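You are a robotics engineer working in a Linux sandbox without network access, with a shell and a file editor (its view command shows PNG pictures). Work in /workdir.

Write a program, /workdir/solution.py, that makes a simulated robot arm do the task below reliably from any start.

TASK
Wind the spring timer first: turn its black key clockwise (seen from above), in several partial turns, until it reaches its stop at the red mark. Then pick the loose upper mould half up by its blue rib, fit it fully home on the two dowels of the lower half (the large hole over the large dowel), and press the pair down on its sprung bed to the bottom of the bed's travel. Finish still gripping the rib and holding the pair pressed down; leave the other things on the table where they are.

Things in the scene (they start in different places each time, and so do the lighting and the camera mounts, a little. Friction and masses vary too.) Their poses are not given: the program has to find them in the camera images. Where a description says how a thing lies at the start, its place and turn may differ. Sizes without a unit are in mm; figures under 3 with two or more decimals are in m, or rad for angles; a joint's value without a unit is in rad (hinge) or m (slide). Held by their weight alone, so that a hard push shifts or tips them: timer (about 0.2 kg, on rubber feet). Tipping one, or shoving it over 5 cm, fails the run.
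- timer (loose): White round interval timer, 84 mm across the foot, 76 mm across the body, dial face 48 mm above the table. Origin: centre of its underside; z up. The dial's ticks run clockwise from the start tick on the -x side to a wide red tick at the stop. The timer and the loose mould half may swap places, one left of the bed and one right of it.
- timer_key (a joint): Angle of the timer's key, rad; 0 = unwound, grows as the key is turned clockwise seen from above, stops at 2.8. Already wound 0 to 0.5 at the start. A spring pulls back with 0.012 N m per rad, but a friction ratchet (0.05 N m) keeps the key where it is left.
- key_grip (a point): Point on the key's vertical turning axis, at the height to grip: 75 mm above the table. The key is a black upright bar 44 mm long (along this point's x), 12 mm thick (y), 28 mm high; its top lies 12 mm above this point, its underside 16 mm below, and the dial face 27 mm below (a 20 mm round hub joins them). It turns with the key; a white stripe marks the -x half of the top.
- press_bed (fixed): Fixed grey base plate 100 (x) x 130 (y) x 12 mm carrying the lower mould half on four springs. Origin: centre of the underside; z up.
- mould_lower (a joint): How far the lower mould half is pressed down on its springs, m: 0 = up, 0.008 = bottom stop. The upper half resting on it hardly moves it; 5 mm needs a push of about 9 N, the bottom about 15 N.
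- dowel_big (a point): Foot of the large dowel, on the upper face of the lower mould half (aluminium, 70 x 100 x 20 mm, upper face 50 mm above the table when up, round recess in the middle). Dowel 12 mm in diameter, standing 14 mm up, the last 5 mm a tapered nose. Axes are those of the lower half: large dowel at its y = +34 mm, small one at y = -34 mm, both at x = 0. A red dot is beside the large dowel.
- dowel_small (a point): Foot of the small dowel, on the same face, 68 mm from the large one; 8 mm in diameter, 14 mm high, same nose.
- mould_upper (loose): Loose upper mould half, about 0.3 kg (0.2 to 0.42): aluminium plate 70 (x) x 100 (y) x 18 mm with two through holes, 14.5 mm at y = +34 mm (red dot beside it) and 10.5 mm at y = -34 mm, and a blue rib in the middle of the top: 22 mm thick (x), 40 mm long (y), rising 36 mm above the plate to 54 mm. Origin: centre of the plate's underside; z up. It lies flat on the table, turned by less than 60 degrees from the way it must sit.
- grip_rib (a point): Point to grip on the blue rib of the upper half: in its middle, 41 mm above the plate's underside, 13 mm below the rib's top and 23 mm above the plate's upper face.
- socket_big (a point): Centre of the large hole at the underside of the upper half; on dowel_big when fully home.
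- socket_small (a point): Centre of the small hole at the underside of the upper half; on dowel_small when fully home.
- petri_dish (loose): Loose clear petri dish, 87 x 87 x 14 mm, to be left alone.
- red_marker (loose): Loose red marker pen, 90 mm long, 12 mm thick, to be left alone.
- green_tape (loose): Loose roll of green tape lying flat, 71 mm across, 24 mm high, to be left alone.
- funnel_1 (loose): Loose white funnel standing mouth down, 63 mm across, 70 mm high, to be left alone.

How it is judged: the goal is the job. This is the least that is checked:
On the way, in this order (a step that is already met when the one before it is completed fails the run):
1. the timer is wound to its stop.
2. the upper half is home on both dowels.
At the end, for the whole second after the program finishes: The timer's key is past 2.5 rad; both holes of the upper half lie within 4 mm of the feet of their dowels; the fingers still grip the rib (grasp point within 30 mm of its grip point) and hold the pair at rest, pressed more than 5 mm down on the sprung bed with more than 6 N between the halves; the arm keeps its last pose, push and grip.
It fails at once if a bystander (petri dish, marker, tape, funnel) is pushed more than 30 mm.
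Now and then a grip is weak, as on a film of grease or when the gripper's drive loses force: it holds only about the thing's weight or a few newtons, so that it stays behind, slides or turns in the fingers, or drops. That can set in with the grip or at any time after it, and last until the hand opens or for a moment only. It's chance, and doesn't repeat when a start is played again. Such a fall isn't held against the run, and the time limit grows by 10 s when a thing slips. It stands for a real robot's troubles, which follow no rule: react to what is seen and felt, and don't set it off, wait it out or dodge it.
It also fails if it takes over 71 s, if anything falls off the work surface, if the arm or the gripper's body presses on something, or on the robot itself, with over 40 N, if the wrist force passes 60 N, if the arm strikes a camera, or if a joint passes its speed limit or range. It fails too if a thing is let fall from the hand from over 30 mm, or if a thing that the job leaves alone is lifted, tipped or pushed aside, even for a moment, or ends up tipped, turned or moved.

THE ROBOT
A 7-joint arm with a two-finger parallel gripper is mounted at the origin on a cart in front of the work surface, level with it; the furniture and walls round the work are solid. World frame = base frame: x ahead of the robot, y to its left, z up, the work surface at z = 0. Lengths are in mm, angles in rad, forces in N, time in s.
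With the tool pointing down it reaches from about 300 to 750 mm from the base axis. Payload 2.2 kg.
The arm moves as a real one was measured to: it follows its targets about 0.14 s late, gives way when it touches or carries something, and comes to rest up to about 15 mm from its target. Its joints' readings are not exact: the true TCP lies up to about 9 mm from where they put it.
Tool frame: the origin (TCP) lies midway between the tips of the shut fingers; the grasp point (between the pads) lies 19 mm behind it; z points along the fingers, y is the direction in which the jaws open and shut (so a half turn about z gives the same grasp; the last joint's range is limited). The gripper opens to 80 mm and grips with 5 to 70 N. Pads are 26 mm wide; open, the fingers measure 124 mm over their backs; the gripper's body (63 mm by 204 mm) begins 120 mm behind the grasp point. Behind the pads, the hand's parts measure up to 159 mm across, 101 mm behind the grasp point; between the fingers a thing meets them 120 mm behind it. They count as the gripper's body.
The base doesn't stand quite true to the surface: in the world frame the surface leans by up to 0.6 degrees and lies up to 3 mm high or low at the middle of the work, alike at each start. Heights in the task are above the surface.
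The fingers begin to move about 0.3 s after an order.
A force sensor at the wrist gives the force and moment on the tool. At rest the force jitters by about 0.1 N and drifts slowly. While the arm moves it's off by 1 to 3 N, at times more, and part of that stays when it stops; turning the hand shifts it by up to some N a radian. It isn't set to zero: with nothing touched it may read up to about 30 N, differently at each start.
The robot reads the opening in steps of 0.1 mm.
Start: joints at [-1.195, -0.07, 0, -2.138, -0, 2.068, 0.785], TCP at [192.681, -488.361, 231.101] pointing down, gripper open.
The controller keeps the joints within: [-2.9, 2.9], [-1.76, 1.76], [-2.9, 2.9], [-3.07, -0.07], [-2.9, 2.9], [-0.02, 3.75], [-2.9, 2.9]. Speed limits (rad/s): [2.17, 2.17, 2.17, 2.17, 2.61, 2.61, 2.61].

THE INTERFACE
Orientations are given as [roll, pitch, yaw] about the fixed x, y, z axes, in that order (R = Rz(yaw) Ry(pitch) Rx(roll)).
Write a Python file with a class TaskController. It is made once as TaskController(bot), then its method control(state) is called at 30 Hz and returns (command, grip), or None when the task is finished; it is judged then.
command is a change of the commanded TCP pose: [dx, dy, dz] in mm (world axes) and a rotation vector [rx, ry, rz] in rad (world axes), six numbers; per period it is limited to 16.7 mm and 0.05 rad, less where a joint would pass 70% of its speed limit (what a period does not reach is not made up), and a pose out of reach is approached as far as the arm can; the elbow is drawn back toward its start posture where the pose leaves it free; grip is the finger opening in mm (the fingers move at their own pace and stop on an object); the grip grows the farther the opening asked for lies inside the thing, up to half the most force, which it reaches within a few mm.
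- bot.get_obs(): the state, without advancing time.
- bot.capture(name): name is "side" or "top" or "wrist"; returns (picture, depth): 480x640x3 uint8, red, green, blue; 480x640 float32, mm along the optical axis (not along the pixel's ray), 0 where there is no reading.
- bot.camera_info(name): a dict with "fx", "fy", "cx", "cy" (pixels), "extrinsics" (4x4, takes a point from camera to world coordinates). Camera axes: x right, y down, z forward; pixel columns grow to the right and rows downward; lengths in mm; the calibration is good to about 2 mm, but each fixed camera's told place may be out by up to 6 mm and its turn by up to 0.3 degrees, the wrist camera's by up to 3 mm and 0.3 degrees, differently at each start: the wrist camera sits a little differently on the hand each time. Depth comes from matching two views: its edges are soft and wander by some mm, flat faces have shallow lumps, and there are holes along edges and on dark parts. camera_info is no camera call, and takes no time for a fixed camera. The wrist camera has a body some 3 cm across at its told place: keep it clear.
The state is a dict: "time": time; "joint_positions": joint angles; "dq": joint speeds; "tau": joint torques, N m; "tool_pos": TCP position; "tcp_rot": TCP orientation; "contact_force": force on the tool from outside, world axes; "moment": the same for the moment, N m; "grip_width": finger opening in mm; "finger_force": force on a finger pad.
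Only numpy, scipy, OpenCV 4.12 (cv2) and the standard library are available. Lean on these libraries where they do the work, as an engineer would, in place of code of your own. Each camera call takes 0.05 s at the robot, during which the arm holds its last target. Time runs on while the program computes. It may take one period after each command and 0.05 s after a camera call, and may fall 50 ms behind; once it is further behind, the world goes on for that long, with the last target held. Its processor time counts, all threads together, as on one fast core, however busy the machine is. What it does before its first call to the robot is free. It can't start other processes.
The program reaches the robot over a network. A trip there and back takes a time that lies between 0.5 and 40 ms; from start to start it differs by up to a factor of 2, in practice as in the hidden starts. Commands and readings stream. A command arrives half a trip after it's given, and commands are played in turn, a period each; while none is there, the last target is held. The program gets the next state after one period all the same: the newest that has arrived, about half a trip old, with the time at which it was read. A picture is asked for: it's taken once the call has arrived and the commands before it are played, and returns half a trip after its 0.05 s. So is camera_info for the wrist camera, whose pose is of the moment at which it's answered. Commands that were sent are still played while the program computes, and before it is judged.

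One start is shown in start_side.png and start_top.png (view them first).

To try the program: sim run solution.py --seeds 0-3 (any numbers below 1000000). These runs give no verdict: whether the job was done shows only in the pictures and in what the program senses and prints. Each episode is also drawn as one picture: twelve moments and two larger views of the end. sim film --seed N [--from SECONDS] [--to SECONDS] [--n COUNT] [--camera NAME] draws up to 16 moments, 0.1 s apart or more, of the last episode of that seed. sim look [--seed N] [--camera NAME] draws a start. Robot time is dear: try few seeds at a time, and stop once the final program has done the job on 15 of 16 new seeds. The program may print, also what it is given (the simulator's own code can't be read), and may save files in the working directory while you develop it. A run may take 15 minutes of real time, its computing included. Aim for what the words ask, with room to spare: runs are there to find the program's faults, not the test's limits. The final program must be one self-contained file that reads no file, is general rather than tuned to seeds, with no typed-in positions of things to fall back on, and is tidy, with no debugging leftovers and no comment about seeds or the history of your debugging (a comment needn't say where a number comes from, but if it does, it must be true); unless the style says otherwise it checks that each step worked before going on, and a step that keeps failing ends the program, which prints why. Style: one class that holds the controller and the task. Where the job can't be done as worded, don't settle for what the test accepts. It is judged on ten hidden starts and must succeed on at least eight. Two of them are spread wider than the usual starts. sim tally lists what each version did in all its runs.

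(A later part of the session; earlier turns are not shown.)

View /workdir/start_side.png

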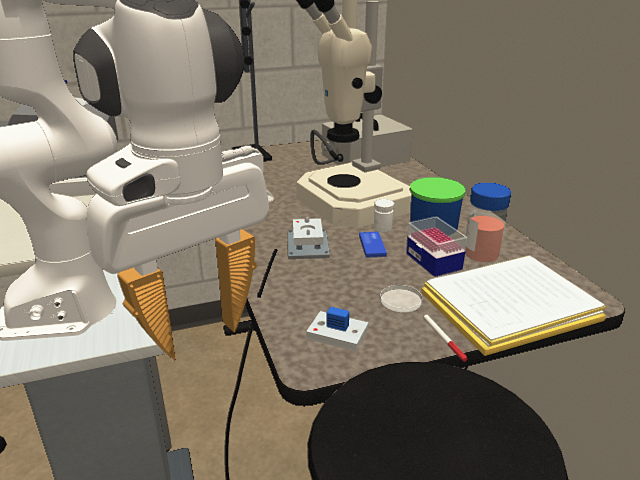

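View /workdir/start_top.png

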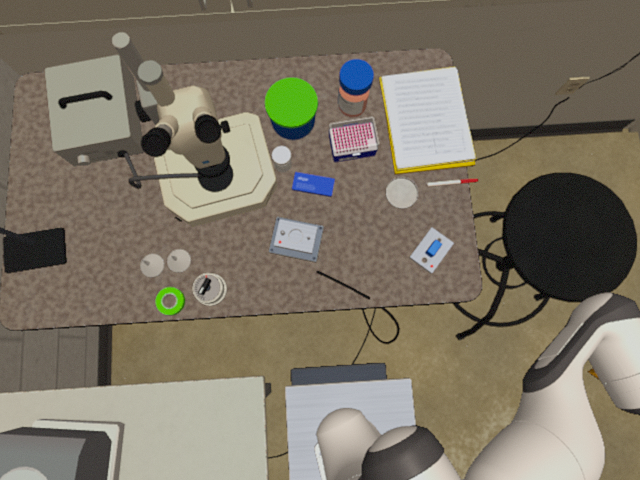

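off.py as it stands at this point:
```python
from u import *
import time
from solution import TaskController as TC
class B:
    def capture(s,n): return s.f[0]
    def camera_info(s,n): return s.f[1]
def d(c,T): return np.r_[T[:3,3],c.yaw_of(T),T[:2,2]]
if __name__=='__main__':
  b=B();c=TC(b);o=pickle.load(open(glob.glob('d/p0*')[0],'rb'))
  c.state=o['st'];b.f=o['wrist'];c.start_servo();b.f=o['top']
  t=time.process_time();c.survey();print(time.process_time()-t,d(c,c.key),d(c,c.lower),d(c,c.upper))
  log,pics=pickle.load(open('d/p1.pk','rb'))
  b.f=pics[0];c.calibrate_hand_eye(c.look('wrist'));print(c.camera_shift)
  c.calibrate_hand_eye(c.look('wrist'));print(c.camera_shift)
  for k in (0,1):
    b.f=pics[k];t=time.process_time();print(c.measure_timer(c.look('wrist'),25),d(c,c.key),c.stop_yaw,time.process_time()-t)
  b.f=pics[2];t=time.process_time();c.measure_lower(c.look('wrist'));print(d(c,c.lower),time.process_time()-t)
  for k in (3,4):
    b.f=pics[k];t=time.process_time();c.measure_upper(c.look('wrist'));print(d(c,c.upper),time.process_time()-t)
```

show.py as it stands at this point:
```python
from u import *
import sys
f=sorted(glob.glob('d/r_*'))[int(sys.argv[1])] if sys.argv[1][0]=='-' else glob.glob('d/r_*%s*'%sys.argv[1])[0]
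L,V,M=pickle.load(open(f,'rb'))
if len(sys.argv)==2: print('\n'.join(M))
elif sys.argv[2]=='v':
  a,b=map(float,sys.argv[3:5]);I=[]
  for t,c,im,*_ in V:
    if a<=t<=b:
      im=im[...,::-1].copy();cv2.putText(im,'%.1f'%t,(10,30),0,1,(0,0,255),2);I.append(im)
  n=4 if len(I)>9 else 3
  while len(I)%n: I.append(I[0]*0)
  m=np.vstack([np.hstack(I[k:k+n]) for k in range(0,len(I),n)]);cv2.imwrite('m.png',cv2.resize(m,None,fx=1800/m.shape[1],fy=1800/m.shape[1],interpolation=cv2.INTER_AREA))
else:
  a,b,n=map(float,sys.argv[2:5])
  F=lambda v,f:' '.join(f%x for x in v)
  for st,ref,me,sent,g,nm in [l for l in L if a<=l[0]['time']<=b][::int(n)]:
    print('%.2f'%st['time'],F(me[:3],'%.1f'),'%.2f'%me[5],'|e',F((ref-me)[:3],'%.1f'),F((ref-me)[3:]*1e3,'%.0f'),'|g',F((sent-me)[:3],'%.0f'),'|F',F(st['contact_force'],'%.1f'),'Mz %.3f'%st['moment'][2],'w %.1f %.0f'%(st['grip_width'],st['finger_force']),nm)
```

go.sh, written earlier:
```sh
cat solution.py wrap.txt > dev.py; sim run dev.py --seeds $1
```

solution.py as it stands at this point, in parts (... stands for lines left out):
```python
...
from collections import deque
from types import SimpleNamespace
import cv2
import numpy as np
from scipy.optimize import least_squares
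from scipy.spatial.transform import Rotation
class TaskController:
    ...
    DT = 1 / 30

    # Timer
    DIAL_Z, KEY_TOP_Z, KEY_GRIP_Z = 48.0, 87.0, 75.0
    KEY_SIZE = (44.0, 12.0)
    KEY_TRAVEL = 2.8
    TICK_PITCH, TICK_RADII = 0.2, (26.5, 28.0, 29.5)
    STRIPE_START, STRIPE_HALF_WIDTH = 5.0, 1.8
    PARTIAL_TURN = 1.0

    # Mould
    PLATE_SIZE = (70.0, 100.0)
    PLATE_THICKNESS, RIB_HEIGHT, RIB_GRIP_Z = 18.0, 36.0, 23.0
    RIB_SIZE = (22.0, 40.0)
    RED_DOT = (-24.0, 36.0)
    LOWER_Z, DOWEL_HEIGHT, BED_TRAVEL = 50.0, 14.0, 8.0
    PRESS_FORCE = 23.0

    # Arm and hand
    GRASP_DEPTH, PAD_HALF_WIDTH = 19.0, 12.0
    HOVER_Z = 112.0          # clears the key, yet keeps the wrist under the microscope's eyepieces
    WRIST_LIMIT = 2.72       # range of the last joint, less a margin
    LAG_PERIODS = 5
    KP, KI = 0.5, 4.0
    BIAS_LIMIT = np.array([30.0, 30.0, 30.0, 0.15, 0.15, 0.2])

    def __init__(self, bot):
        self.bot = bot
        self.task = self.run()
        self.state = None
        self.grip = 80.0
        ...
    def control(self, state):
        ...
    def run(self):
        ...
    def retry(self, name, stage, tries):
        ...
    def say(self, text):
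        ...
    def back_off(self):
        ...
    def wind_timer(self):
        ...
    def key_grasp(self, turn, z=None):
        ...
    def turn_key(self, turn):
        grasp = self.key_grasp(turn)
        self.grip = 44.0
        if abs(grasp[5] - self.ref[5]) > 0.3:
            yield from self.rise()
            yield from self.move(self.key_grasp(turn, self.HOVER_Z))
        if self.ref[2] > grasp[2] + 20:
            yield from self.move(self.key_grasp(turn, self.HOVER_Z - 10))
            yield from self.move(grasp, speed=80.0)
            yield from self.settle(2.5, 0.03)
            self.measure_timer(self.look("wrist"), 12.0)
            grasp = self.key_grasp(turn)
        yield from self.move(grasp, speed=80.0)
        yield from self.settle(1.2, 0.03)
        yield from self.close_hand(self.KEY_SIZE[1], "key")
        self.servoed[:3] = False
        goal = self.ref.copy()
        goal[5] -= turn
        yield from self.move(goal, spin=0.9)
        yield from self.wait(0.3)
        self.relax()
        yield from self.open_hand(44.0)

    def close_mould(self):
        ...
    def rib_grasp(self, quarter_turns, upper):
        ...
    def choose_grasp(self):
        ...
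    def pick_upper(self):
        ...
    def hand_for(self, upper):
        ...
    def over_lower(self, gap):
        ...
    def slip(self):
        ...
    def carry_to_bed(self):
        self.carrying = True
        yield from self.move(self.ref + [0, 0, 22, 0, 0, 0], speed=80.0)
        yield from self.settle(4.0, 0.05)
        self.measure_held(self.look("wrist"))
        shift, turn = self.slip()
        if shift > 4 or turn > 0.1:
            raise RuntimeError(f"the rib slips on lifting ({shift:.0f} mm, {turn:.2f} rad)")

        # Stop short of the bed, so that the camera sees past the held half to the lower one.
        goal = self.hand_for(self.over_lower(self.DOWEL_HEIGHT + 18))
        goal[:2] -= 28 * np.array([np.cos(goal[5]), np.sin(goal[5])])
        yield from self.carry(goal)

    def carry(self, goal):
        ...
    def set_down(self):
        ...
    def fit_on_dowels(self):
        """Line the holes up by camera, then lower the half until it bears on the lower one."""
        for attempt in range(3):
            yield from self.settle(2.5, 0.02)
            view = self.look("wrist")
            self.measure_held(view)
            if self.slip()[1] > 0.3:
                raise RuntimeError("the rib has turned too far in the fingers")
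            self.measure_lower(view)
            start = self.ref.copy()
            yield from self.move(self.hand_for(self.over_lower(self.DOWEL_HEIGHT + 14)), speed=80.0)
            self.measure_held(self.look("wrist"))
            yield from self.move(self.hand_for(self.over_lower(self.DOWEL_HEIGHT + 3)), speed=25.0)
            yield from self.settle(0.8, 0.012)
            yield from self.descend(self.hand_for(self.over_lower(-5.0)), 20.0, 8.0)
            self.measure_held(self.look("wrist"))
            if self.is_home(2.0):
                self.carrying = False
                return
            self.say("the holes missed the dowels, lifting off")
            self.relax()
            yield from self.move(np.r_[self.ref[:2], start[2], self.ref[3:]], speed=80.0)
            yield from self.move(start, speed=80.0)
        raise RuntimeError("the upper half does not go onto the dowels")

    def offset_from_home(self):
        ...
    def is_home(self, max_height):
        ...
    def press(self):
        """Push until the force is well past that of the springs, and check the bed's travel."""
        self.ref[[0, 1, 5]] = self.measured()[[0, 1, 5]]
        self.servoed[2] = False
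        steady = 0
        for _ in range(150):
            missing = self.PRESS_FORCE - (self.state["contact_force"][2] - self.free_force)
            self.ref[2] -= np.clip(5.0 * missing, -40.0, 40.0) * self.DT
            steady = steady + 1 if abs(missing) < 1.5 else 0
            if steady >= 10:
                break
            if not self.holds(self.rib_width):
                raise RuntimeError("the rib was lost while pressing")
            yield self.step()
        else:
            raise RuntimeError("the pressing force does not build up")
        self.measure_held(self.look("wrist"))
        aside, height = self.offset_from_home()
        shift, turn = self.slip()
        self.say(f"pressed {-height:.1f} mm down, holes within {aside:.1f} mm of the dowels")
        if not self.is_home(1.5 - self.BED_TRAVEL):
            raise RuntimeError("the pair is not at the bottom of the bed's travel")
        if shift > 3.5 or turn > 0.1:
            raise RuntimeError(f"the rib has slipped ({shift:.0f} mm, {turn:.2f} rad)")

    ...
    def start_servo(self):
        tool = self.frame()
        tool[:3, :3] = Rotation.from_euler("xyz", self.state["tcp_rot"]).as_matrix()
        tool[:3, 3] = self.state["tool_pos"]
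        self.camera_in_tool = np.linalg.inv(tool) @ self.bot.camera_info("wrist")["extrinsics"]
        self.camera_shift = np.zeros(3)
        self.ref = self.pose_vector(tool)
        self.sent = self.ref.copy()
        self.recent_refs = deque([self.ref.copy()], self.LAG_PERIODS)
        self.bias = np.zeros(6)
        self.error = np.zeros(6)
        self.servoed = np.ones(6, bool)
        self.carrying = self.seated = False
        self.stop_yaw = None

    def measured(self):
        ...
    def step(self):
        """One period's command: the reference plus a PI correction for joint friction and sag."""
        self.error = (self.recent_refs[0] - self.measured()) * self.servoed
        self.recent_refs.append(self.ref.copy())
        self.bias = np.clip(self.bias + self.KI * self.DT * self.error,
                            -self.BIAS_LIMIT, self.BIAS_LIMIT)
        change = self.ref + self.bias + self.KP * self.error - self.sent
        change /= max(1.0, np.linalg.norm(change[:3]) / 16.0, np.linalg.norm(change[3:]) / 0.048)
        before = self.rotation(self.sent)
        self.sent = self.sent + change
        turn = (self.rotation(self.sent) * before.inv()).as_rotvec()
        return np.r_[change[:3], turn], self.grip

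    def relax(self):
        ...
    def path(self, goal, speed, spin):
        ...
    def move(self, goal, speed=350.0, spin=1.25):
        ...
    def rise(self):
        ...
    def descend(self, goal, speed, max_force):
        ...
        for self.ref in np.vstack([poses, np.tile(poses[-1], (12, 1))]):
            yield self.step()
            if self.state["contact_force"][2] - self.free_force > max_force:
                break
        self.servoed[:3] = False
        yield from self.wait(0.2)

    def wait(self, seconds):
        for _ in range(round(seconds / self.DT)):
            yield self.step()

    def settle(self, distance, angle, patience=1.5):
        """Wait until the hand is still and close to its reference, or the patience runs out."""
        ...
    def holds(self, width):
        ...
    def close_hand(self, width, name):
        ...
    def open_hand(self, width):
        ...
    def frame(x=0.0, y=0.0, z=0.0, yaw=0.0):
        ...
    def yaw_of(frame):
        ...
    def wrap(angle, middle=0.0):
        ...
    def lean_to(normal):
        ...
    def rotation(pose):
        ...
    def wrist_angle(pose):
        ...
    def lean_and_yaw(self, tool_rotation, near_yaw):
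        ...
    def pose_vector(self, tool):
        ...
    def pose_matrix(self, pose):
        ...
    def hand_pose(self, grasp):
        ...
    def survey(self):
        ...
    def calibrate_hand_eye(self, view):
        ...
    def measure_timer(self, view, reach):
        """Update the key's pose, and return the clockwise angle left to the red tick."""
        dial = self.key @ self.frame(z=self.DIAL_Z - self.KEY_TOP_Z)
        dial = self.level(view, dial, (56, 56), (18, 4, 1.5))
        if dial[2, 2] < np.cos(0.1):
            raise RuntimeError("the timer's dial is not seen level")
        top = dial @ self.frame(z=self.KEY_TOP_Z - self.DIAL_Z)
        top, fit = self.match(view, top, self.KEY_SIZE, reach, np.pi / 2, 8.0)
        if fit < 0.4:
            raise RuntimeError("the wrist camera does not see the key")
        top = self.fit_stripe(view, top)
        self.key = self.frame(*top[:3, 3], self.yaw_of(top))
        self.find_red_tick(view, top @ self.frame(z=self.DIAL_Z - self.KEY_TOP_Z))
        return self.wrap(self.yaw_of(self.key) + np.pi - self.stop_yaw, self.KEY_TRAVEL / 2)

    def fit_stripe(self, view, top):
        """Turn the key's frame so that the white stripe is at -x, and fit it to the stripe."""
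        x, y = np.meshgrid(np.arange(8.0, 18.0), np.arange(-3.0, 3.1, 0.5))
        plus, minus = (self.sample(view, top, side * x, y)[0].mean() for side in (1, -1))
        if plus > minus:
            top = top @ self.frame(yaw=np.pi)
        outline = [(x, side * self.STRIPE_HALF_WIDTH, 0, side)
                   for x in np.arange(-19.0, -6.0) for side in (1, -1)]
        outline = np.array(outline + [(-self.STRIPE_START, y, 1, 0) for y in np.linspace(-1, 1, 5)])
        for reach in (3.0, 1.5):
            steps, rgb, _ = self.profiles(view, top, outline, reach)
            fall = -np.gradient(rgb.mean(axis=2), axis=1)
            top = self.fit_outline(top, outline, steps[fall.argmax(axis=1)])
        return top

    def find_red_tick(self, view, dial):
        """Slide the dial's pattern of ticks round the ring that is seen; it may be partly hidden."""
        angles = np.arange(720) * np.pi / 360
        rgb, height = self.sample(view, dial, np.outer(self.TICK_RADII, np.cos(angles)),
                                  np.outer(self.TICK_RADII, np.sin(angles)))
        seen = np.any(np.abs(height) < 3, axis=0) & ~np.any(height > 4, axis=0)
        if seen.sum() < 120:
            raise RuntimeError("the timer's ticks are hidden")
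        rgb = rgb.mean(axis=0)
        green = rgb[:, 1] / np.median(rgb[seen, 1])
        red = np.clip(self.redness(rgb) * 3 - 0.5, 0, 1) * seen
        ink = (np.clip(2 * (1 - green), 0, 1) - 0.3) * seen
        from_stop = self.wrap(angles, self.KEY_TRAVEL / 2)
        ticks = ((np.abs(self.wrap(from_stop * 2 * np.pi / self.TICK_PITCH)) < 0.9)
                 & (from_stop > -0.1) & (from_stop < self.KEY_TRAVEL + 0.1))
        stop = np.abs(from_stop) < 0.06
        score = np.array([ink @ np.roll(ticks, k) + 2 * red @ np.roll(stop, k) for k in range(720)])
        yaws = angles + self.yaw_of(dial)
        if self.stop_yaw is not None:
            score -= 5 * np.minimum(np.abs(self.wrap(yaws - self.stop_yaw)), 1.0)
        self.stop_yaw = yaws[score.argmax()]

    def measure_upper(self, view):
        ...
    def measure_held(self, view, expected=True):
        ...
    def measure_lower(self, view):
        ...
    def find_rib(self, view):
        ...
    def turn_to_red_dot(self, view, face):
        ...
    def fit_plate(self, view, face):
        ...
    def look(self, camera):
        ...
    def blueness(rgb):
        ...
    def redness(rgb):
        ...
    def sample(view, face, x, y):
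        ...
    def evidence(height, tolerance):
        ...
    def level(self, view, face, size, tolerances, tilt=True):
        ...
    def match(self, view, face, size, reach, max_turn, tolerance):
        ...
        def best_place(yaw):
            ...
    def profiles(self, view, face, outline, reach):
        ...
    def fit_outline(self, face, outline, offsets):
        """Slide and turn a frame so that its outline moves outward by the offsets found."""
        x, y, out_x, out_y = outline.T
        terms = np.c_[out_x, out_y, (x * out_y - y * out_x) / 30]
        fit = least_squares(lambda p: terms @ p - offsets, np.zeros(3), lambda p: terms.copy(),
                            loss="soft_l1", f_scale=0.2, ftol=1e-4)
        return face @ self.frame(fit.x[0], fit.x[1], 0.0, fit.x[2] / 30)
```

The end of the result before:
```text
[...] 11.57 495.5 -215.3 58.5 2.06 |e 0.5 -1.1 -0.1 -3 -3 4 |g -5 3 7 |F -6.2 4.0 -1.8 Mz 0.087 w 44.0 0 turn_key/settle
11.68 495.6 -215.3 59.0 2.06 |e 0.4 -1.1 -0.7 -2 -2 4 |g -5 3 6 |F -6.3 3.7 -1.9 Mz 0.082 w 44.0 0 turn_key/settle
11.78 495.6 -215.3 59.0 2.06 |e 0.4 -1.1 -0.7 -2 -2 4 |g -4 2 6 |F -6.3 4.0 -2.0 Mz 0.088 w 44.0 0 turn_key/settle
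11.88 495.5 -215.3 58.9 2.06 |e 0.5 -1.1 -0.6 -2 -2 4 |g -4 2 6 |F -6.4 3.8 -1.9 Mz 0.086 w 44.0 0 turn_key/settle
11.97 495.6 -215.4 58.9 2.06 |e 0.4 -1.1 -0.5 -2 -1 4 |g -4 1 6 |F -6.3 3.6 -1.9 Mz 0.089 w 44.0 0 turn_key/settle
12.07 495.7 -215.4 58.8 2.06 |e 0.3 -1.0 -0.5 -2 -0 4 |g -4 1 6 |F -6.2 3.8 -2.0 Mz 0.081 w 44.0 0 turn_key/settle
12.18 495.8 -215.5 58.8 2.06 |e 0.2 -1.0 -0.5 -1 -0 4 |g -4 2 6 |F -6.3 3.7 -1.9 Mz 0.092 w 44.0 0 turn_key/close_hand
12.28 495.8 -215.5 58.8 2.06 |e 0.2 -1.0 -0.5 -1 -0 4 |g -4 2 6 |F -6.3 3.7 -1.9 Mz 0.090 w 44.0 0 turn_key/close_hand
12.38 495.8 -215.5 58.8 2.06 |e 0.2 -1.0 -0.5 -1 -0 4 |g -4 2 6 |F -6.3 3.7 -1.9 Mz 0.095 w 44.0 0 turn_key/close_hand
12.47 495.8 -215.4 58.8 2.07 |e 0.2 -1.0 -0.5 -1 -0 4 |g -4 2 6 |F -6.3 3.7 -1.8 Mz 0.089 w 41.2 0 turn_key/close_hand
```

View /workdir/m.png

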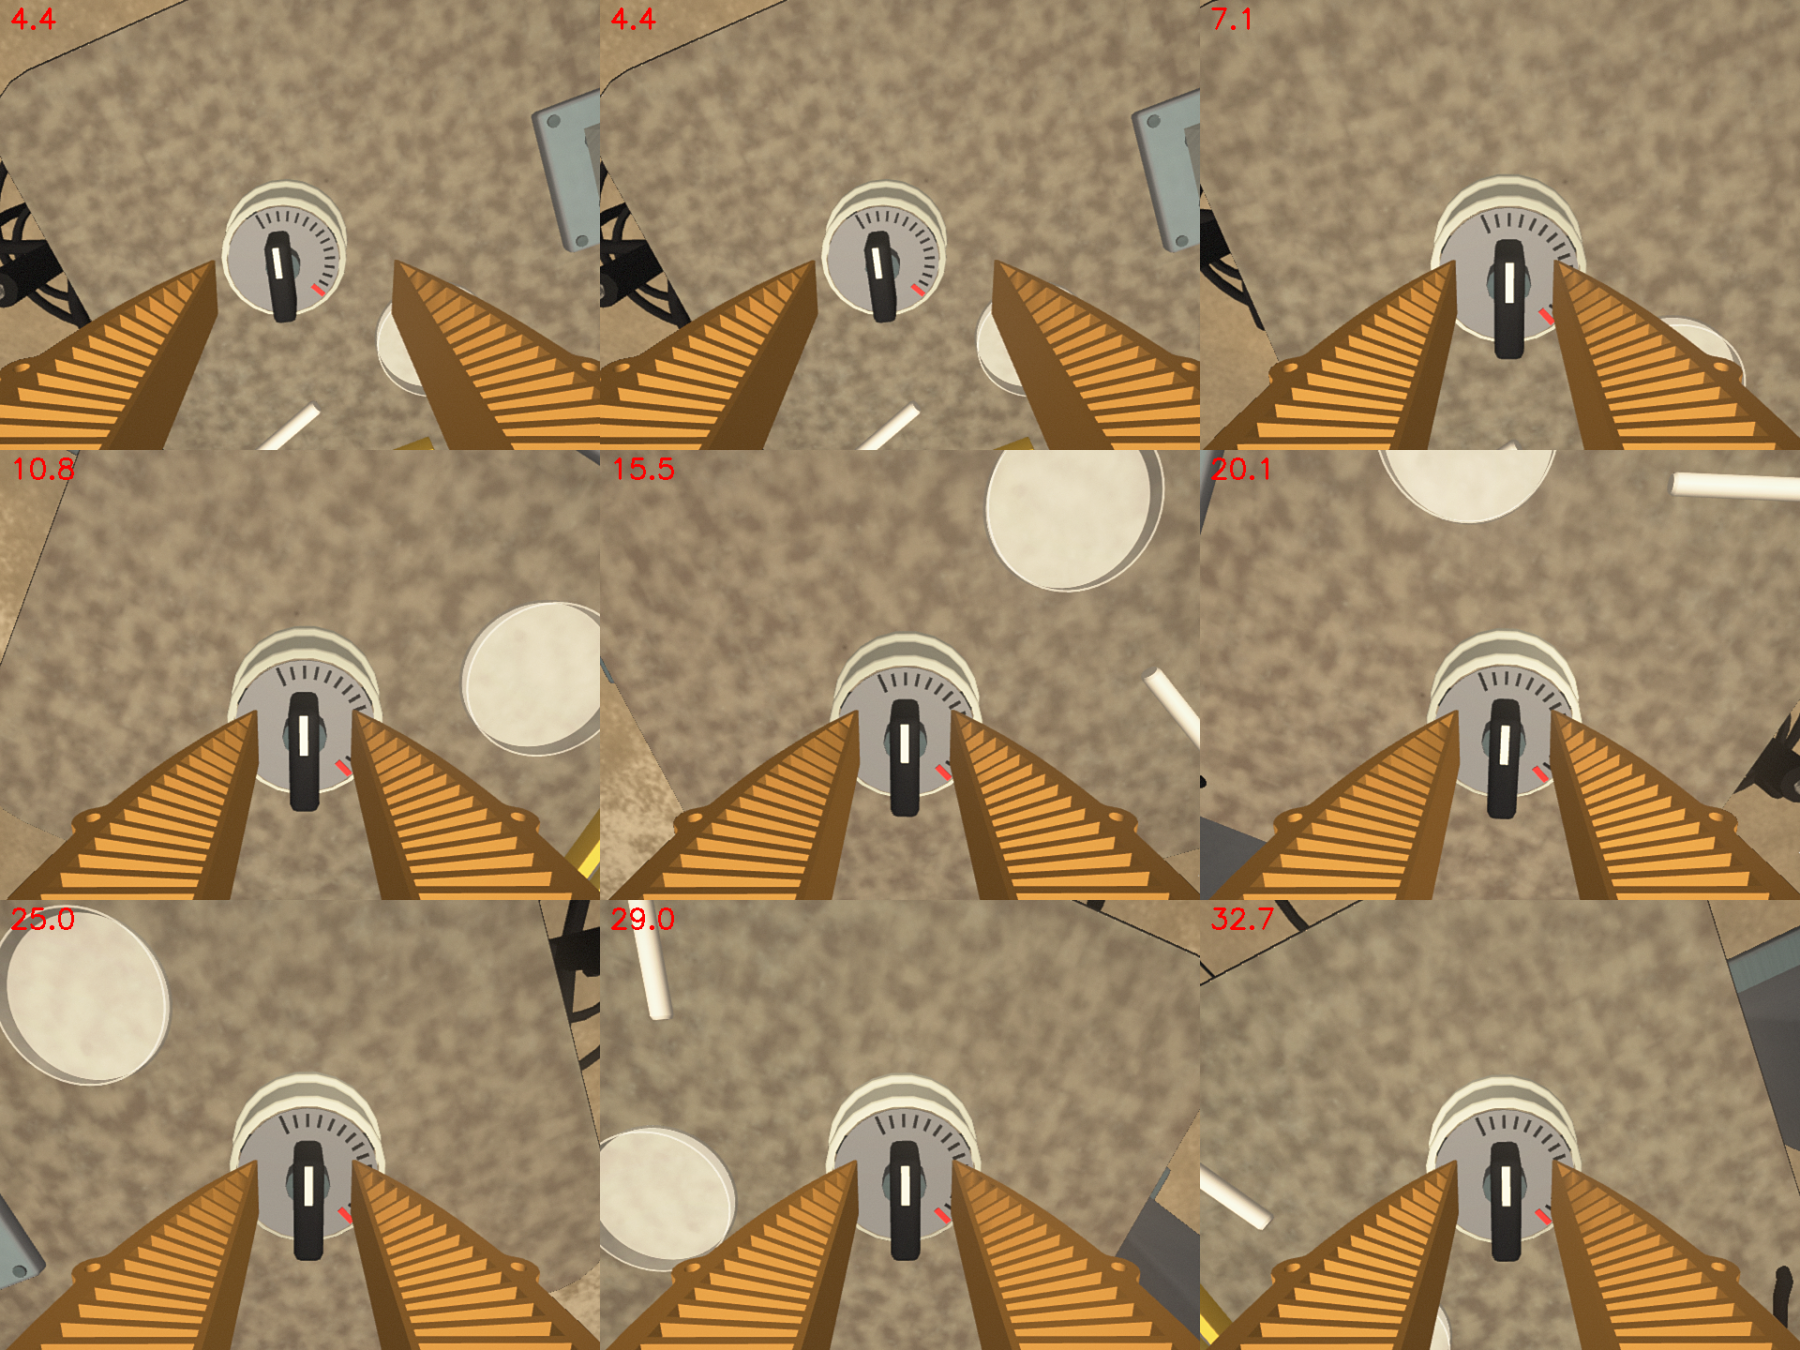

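```bash
cd /workdir; cat > dbg.py <<'E'
from off import *
from types import SimpleNamespace as N
import sys,re
L,V,M=pickle.load(open(sorted(glob.glob('d/r_*'))[0],'rb'))
c=TC(None);K=[[float(x) for x in re.search(r'\[(.*)\]',m).group(1).split()] for m in M if ' key  ' in m]
I=[]
for (t,n,im,dp,pose,lens,tool),k in zip(V[2:10],K):
  v=N(rgb=im.astype('f'),depth=dp,pose=pose,lens=lens,tool=tool)
  T=c.frame(*k[:4]);g=np.arange(-45,45,.2);X,Y=np.meshgrid(g,-g)
  col_=[]
  for z in(0,-39):
    r=c.sample(v,T@c.frame(z=z),X,Y)[0][...,::-1].astype(np.uint8).copy()
    if z: cv2.circle(r,(225,225),int(33.5*5),(0,255,0),1)
    else: cv2.rectangle(r,(225-110,195),(335,255),(0,255,0),1)
    col_.append(r)
  I.append(np.vstack(col_))
cv2.imwrite('m.png',np.vstack([np.hstack(I[:4]),np.hstack(I[4:8])]))
E
python3 dbg.py
```

View /workdir/m.png

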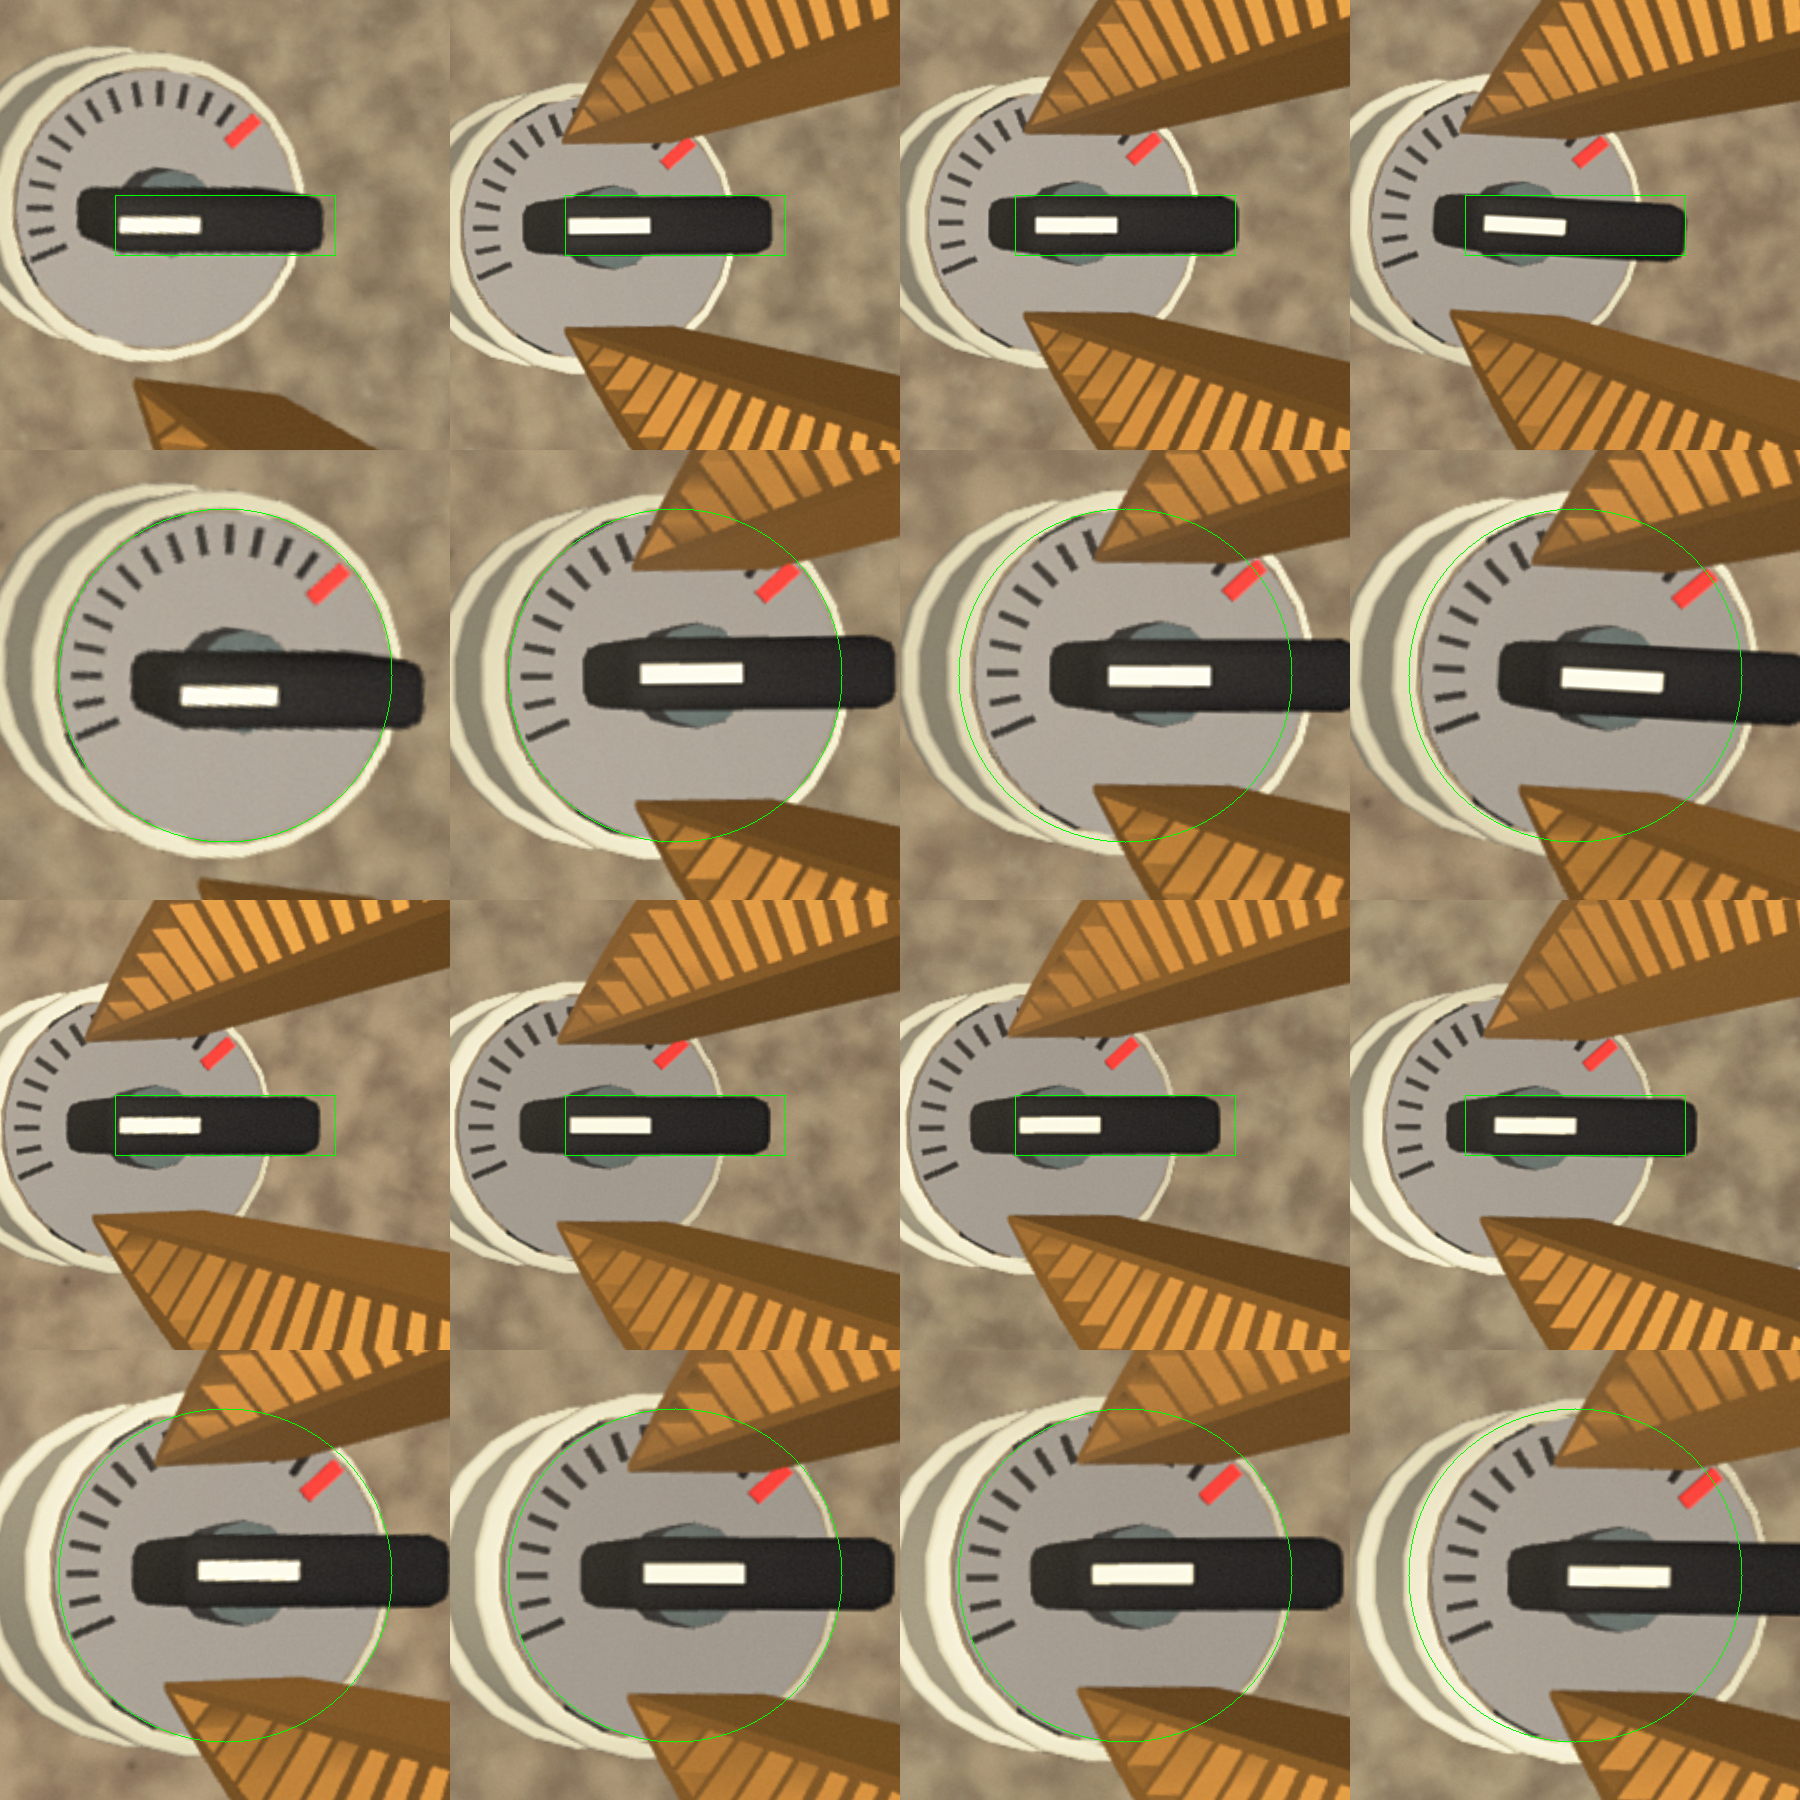

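```bash
cd /workdir; python3 - <<'E'
s=open('solution.py').read()
def R(a,b):
    global s
    assert s.count(a)==1,a
    s=s.replace(a,b)
R('''    STRIPE_START, STRIPE_HALF_WIDTH = 5.0, 1.8
    PARTIAL_TURN = 1.0
''','''    DIAL_RADIUS = 33.5
    STRIPE_START, STRIPE_HALF_WIDTH = 4.0, 1.8
    PARTIAL_TURN = 1.0
    HOLD_DOWN_FORCE = 11.0   # on its own weight the timer spins on the table before its key turns
''')
R('''        outline = [(x, side * self.STRIPE_HALF_WIDTH, 0, side)
                   for x in np.arange(-19.0, -6.0) for side in (1, -1)]
        outline = np.array(outline + [(-self.STRIPE_START, y, 1, 0) for y in np.linspace(-1, 1, 5)])
        for reach in (3.0, 1.5):
''','''        sides = [(x, side * self.STRIPE_HALF_WIDTH, 0, side)
                 for x in np.arange(-17.0, -6.0) for side in (1, -1)]
        end = [(-self.STRIPE_START, y, 1, 0) for y in np.linspace(-1, 1, 5)]
        for outline, reach in ((sides[8:14], 4.0), (end, 9.0), (sides, 3.0), (sides + end, 1.5)):
            outline = np.array(outline)
''')
R('''        self.key = self.frame(*top[:3, 3], self.yaw_of(top))
        self.find_red_tick(view, top @ self.frame(z=self.DIAL_Z - self.KEY_TOP_Z))
''','''        dial = self.fit_rim(view, top @ self.frame(z=self.DIAL_Z - self.KEY_TOP_Z))
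        self.key = dial @ self.frame(z=self.KEY_TOP_Z - self.DIAL_Z)
        self.find_red_tick(view, dial)
''')
R('''    def find_red_tick(''','''    def fit_rim(self, view, dial):
        """Centre a frame on the circle where the grey dial meets its white rim."""
        angles = np.arange(90) * np.pi / 45
        outward = np.c_[np.cos(angles), np.sin(angles)]
        outline = np.c_[self.DIAL_RADIUS * outward, outward]
        for reach in (2.4, 1.6):
            steps, rgb, height = self.profiles(view, dial, outline, reach)
            free = np.any(np.abs(height) < 3, axis=1) & ~np.any(height > 4, axis=1)
            rise = np.gradient(rgb.mean(axis=2), axis=1)
            if free.sum() > 15:
                dial = self.fit_outline(dial, outline[free], steps[rise.argmax(axis=1)][free])
        return dial

    def find_red_tick(''')
R('''        fit = least_squares(lambda p: terms @ p - offsets, np.zeros(3), lambda p: terms.copy(),''','''        # A slight pull towards zero keeps still whatever the outline leaves undetermined.
        terms, offsets = np.vstack([terms, 0.05 * np.eye(3)]), np.r_[offsets, np.zeros(3)]
        fit = least_squares(lambda p: terms @ p - offsets, np.zeros(3), lambda p: terms.copy(),''')
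R('''        yield from self.settle(1.2, 0.03)
        yield from self.close_hand(self.KEY_SIZE[1], "key")
        self.servoed[:3] = False
''','''        yield from self.settle(2.0, 0.03, patience=0.8)
        yield from self.close_hand(self.KEY_SIZE[1], "key")
        self.free_force = self.state["contact_force"][2]
        yield from self.push(self.HOLD_DOWN_FORCE, 2.0, 2)
        self.servoed[:3] = False
''')
R('''yield from self.move(goal, spin=0.9)
        yield from self.wait(0.3)''','''yield from self.move(goal, spin=1.1)
        yield from self.wait(0.2)''')
a=s.index("        self.ref[[0, 1, 5]] = self.measured()");b=s.index('        self.measure_held(self.look("wrist"))\n        aside')
s=s[:a]+"        yield from self.push(self.PRESS_FORCE, 1.5, 10)\n"+s[b:]
R('''    def wait(self''','''    def push(self, force, tolerance, periods):
        """Press straight down until the force has been right for so many periods."""
        self.ref[[0, 1, 5]] = self.measured()[[0, 1, 5]]
        self.servoed[:] = True, True, False, True, True, True
        steady = 0
        for _ in range(120):
            missing = force - (self.state["contact_force"][2] - self.free_force)
            steady = steady + 1 if abs(missing) < tolerance else 0
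            if steady >= periods:
                return
            self.ref[2] -= np.clip(7.0 * missing, -45.0, 45.0) * self.DT
            if self.measured()[2] - self.ref[2] > 20 + 2 * force:
                break
            yield self.step()
        raise RuntimeError("the pressing force does not build up")

    def wait(self''')
R("    KP, KI = 0.5, 4.0\n","    KP, KI_MOVING, KI_STUCK = 0.5, 3.0, 9.0\n    STUCK_SPEED = np.array([3.0, 3.0, 3.0, 0.02, 0.02, 0.02])\n")
R('''        self.error = (self.recent_refs[0] - self.measured()) * self.servoed
        self.recent_refs.append(self.ref.copy())
        self.bias = np.clip(self.bias + self.KI * self.DT * self.error,
                            -self.BIAS_LIMIT, self.BIAS_LIMIT)
        change = self.ref + self.bias + self.KP * self.error - self.sent
''','''        self.recent_poses.append(self.measured())
        error = (self.recent_refs[0] - self.recent_poses[-1]) * self.servoed
        self.recent_refs.append(self.ref.copy())
        # An axis that friction holds back needs its correction built up faster.
        closing_speed = (self.recent_poses[-1] - self.recent_poses[0]) * np.sign(error) / (2 * self.DT)
        gain = np.where(np.abs(closing_speed) < self.STUCK_SPEED, self.KI_STUCK, self.KI_MOVING)
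        self.bias = np.clip(self.bias + gain * self.DT * error, -self.BIAS_LIMIT, self.BIAS_LIMIT)
        change = self.ref + self.bias + self.KP * error - self.sent
''')
s=s.replace("closing_speed = (self.recent_poses[-1] - self.recent_poses[0]) * np.sign(error) / (2 * self.DT)","speed = np.abs(self.recent_poses[-1] - self.recent_poses[0]) / (2 * self.DT)").replace("np.abs(closing_speed) <","speed <")
R("        self.error = np.zeros(6)\n","        self.recent_poses = deque(maxlen=3)\n")
open('solution.py','w').write(s)
E
cat > dbg2.py <<'E'
from off import *
from types import SimpleNamespace as N
L,V,M=pickle.load(open(sorted(glob.glob('d/r_*'))[0],'rb'))
c=TC(None);c.key=c.frame(492,-202,87);c.stop_yaw=None
for (t,n,im,dp,pose,lens,tool) in V[2:]:
  v=N(rgb=im.astype('f'),depth=dp,pose=pose,lens=lens,tool=tool)
  print(round(c.measure_timer(v,25),3),d(c,c.key),(np.linalg.inv(tool)@c.key)[:3,3])
E
python3 dbg2.py;  sh go.sh 1; python3 show.py -1
```

```text
2.409 [ 497.528 -217.916   89.579   -0.268   -0.021    0.025] [ -8.573 -11.847  20.79 ]
2.4 [ 497.154 -218.208   89.537   -0.275   -0.02     0.009] [  2.468   1.619 -31.454]
2.426 [ 496.858 -218.146   89.412   -1.054   -0.018    0.009] [  1.11   -0.527 -31.026]
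2.409 [ 492.265 -219.06    89.2     -1.907   -0.013    0.014] [ -3.135  -0.344 -28.204]
2.409 [ 488.795 -221.41    89.331   -2.738   -0.006    0.009] [ -2.167  -0.708 -31.564]
2.4 [ 489.081 -219.361   89.333    2.738   -0.009    0.005] [  1.143   1.234 -31.18 ]
2.417 [ 485.998 -224.616   89.275    1.947   -0.013    0.002] [  1.213   0.046 -31.175]
2.4 [ 482.736 -228.362   89.179    1.133   -0.02     0.005] [  0.89    0.533 -31.135]
2.391 [ 482.996 -228.12    89.229    1.146   -0.008    0.01 ] [  4.705  -1.351 -31.16 ]
2.382 [ 482.342 -227.926   89.256    0.284   -0.007    0.004] [ -0.72   -0.356 -30.841]
2.417 [ 482.016 -228.595   89.112    0.314   -0.006    0.003] [-0.702  1.225 22.703]
2.391 [ 482.419 -227.998   89.197    0.292   -0.006    0.001] [ -1.269  -1.539 -31.2  ]
2.382 [ 481.174 -228.654   89.262   -0.525   -0.008   -0.003] [ -1.312   0.102 -31.381]
2.374 [ 480.965 -229.552   89.229   -1.327   -0.015   -0.003] [ -1.169   0.457 -31.301]
2.382 [ 480.984 -230.519   89.224   -2.104   -0.022   -0.001] [  0.612   0.792 -31.339]
2.417 [ 481.111 -230.165   89.162   -2.09    -0.014    0.01 ] [  1.37   -2.088 -31.161]
seed 1: ran (42.77 s, 0.86 s of it while the program computed)
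  peaks (forces smoothed over 0.04 s; joint_speed as a share of its limit): {'wrist_N': 20.97, 'joint_speed': 0.66}
  printed:
    [  4.5 s] key is 2.42 rad from its stop
    [ 11.5 s] key is 1.62 rad from its stop
    [ 15.6 s] key is 0.92 rad from its stop
    [ 20.3 s] key is -0.01 rad from its stop
    [ 41.3 s] pressed 7.9 mm down, holes within 1.1 mm of the dowels
    [ 41.3 s] done: timer wound, mould closed and held pressed down
    d/r_1799218355713049720.pk
seed 1 drawn, picture: /workdir/pics/film_5_1.png
1 run
  4.5 key    [ 497.443 -218.047   89.549   -0.258   -0.023    0.022] stop 0.466 togo 2.417
  4.5 SAY key is 2.42 rad from its stop
  7.1 key    [ 497.231 -218.468   89.404   -0.266   -0.019    0.005] stop 0.467 togo 2.409
 11.5 key    [ 496.67  -217.398   89.276   -1.084   -0.016    0.01 ] stop 0.434 togo 1.623
 11.5 SAY key is 1.62 rad from its stop
 15.6 key    [ 496.874 -218.926   89.473   -1.907   -0.014    0.01 ] stop 0.318 togo 0.916
 15.6 SAY key is 0.92 rad from its stop
 20.3 key    [ 497.003 -219.757   89.635   -2.895   -0.007    0.002] stop 0.255 togo -0.009
 20.3 SAY key is -0.01 rad from its stop
 21.9 key    [ 495.79  -221.018   89.118   -2.892   -0.014   -0.001] stop 0.258 togo -0.009
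 25.0 upper  [503.752 248.899  20.072  -1.394  -0.018  -0.005]
 27.4 upper  [503.334 249.234  20.327  -1.394  -0.013  -0.003]
 29.7 hold   [-0.774 -0.057  4.337  1.572  0.     0.   ] home 260.2 -47.2
 31.4 hold   [-0.738 -0.042  4.31   1.57   0.003  0.001] home 260.1 -24.5
 35.0 hold   [-0.705 -0.2    4.358  1.572  0.001  0.001] home 26.2 33.7
 35.0 lower  [530.56   24.936  51.669  -0.014   0.      0.   ]
 35.9 hold   [-0.705 -0.23   4.376  1.571 -0.001  0.001] home 4.0 28.8
 40.3 hold   [-0.893 -0.001  4.26   1.57   0.007 -0.007] home 1.1 -2.1
 41.3 hold   [-0.858  0.057  4.135  1.57   0.001 -0.013] home 1.1 -7.9
 41.3 SAY pressed 7.9 mm down, holes within 1.1 mm of the dowels
 41.3 SAY done: timer wound, mould closed and held pressed down
```

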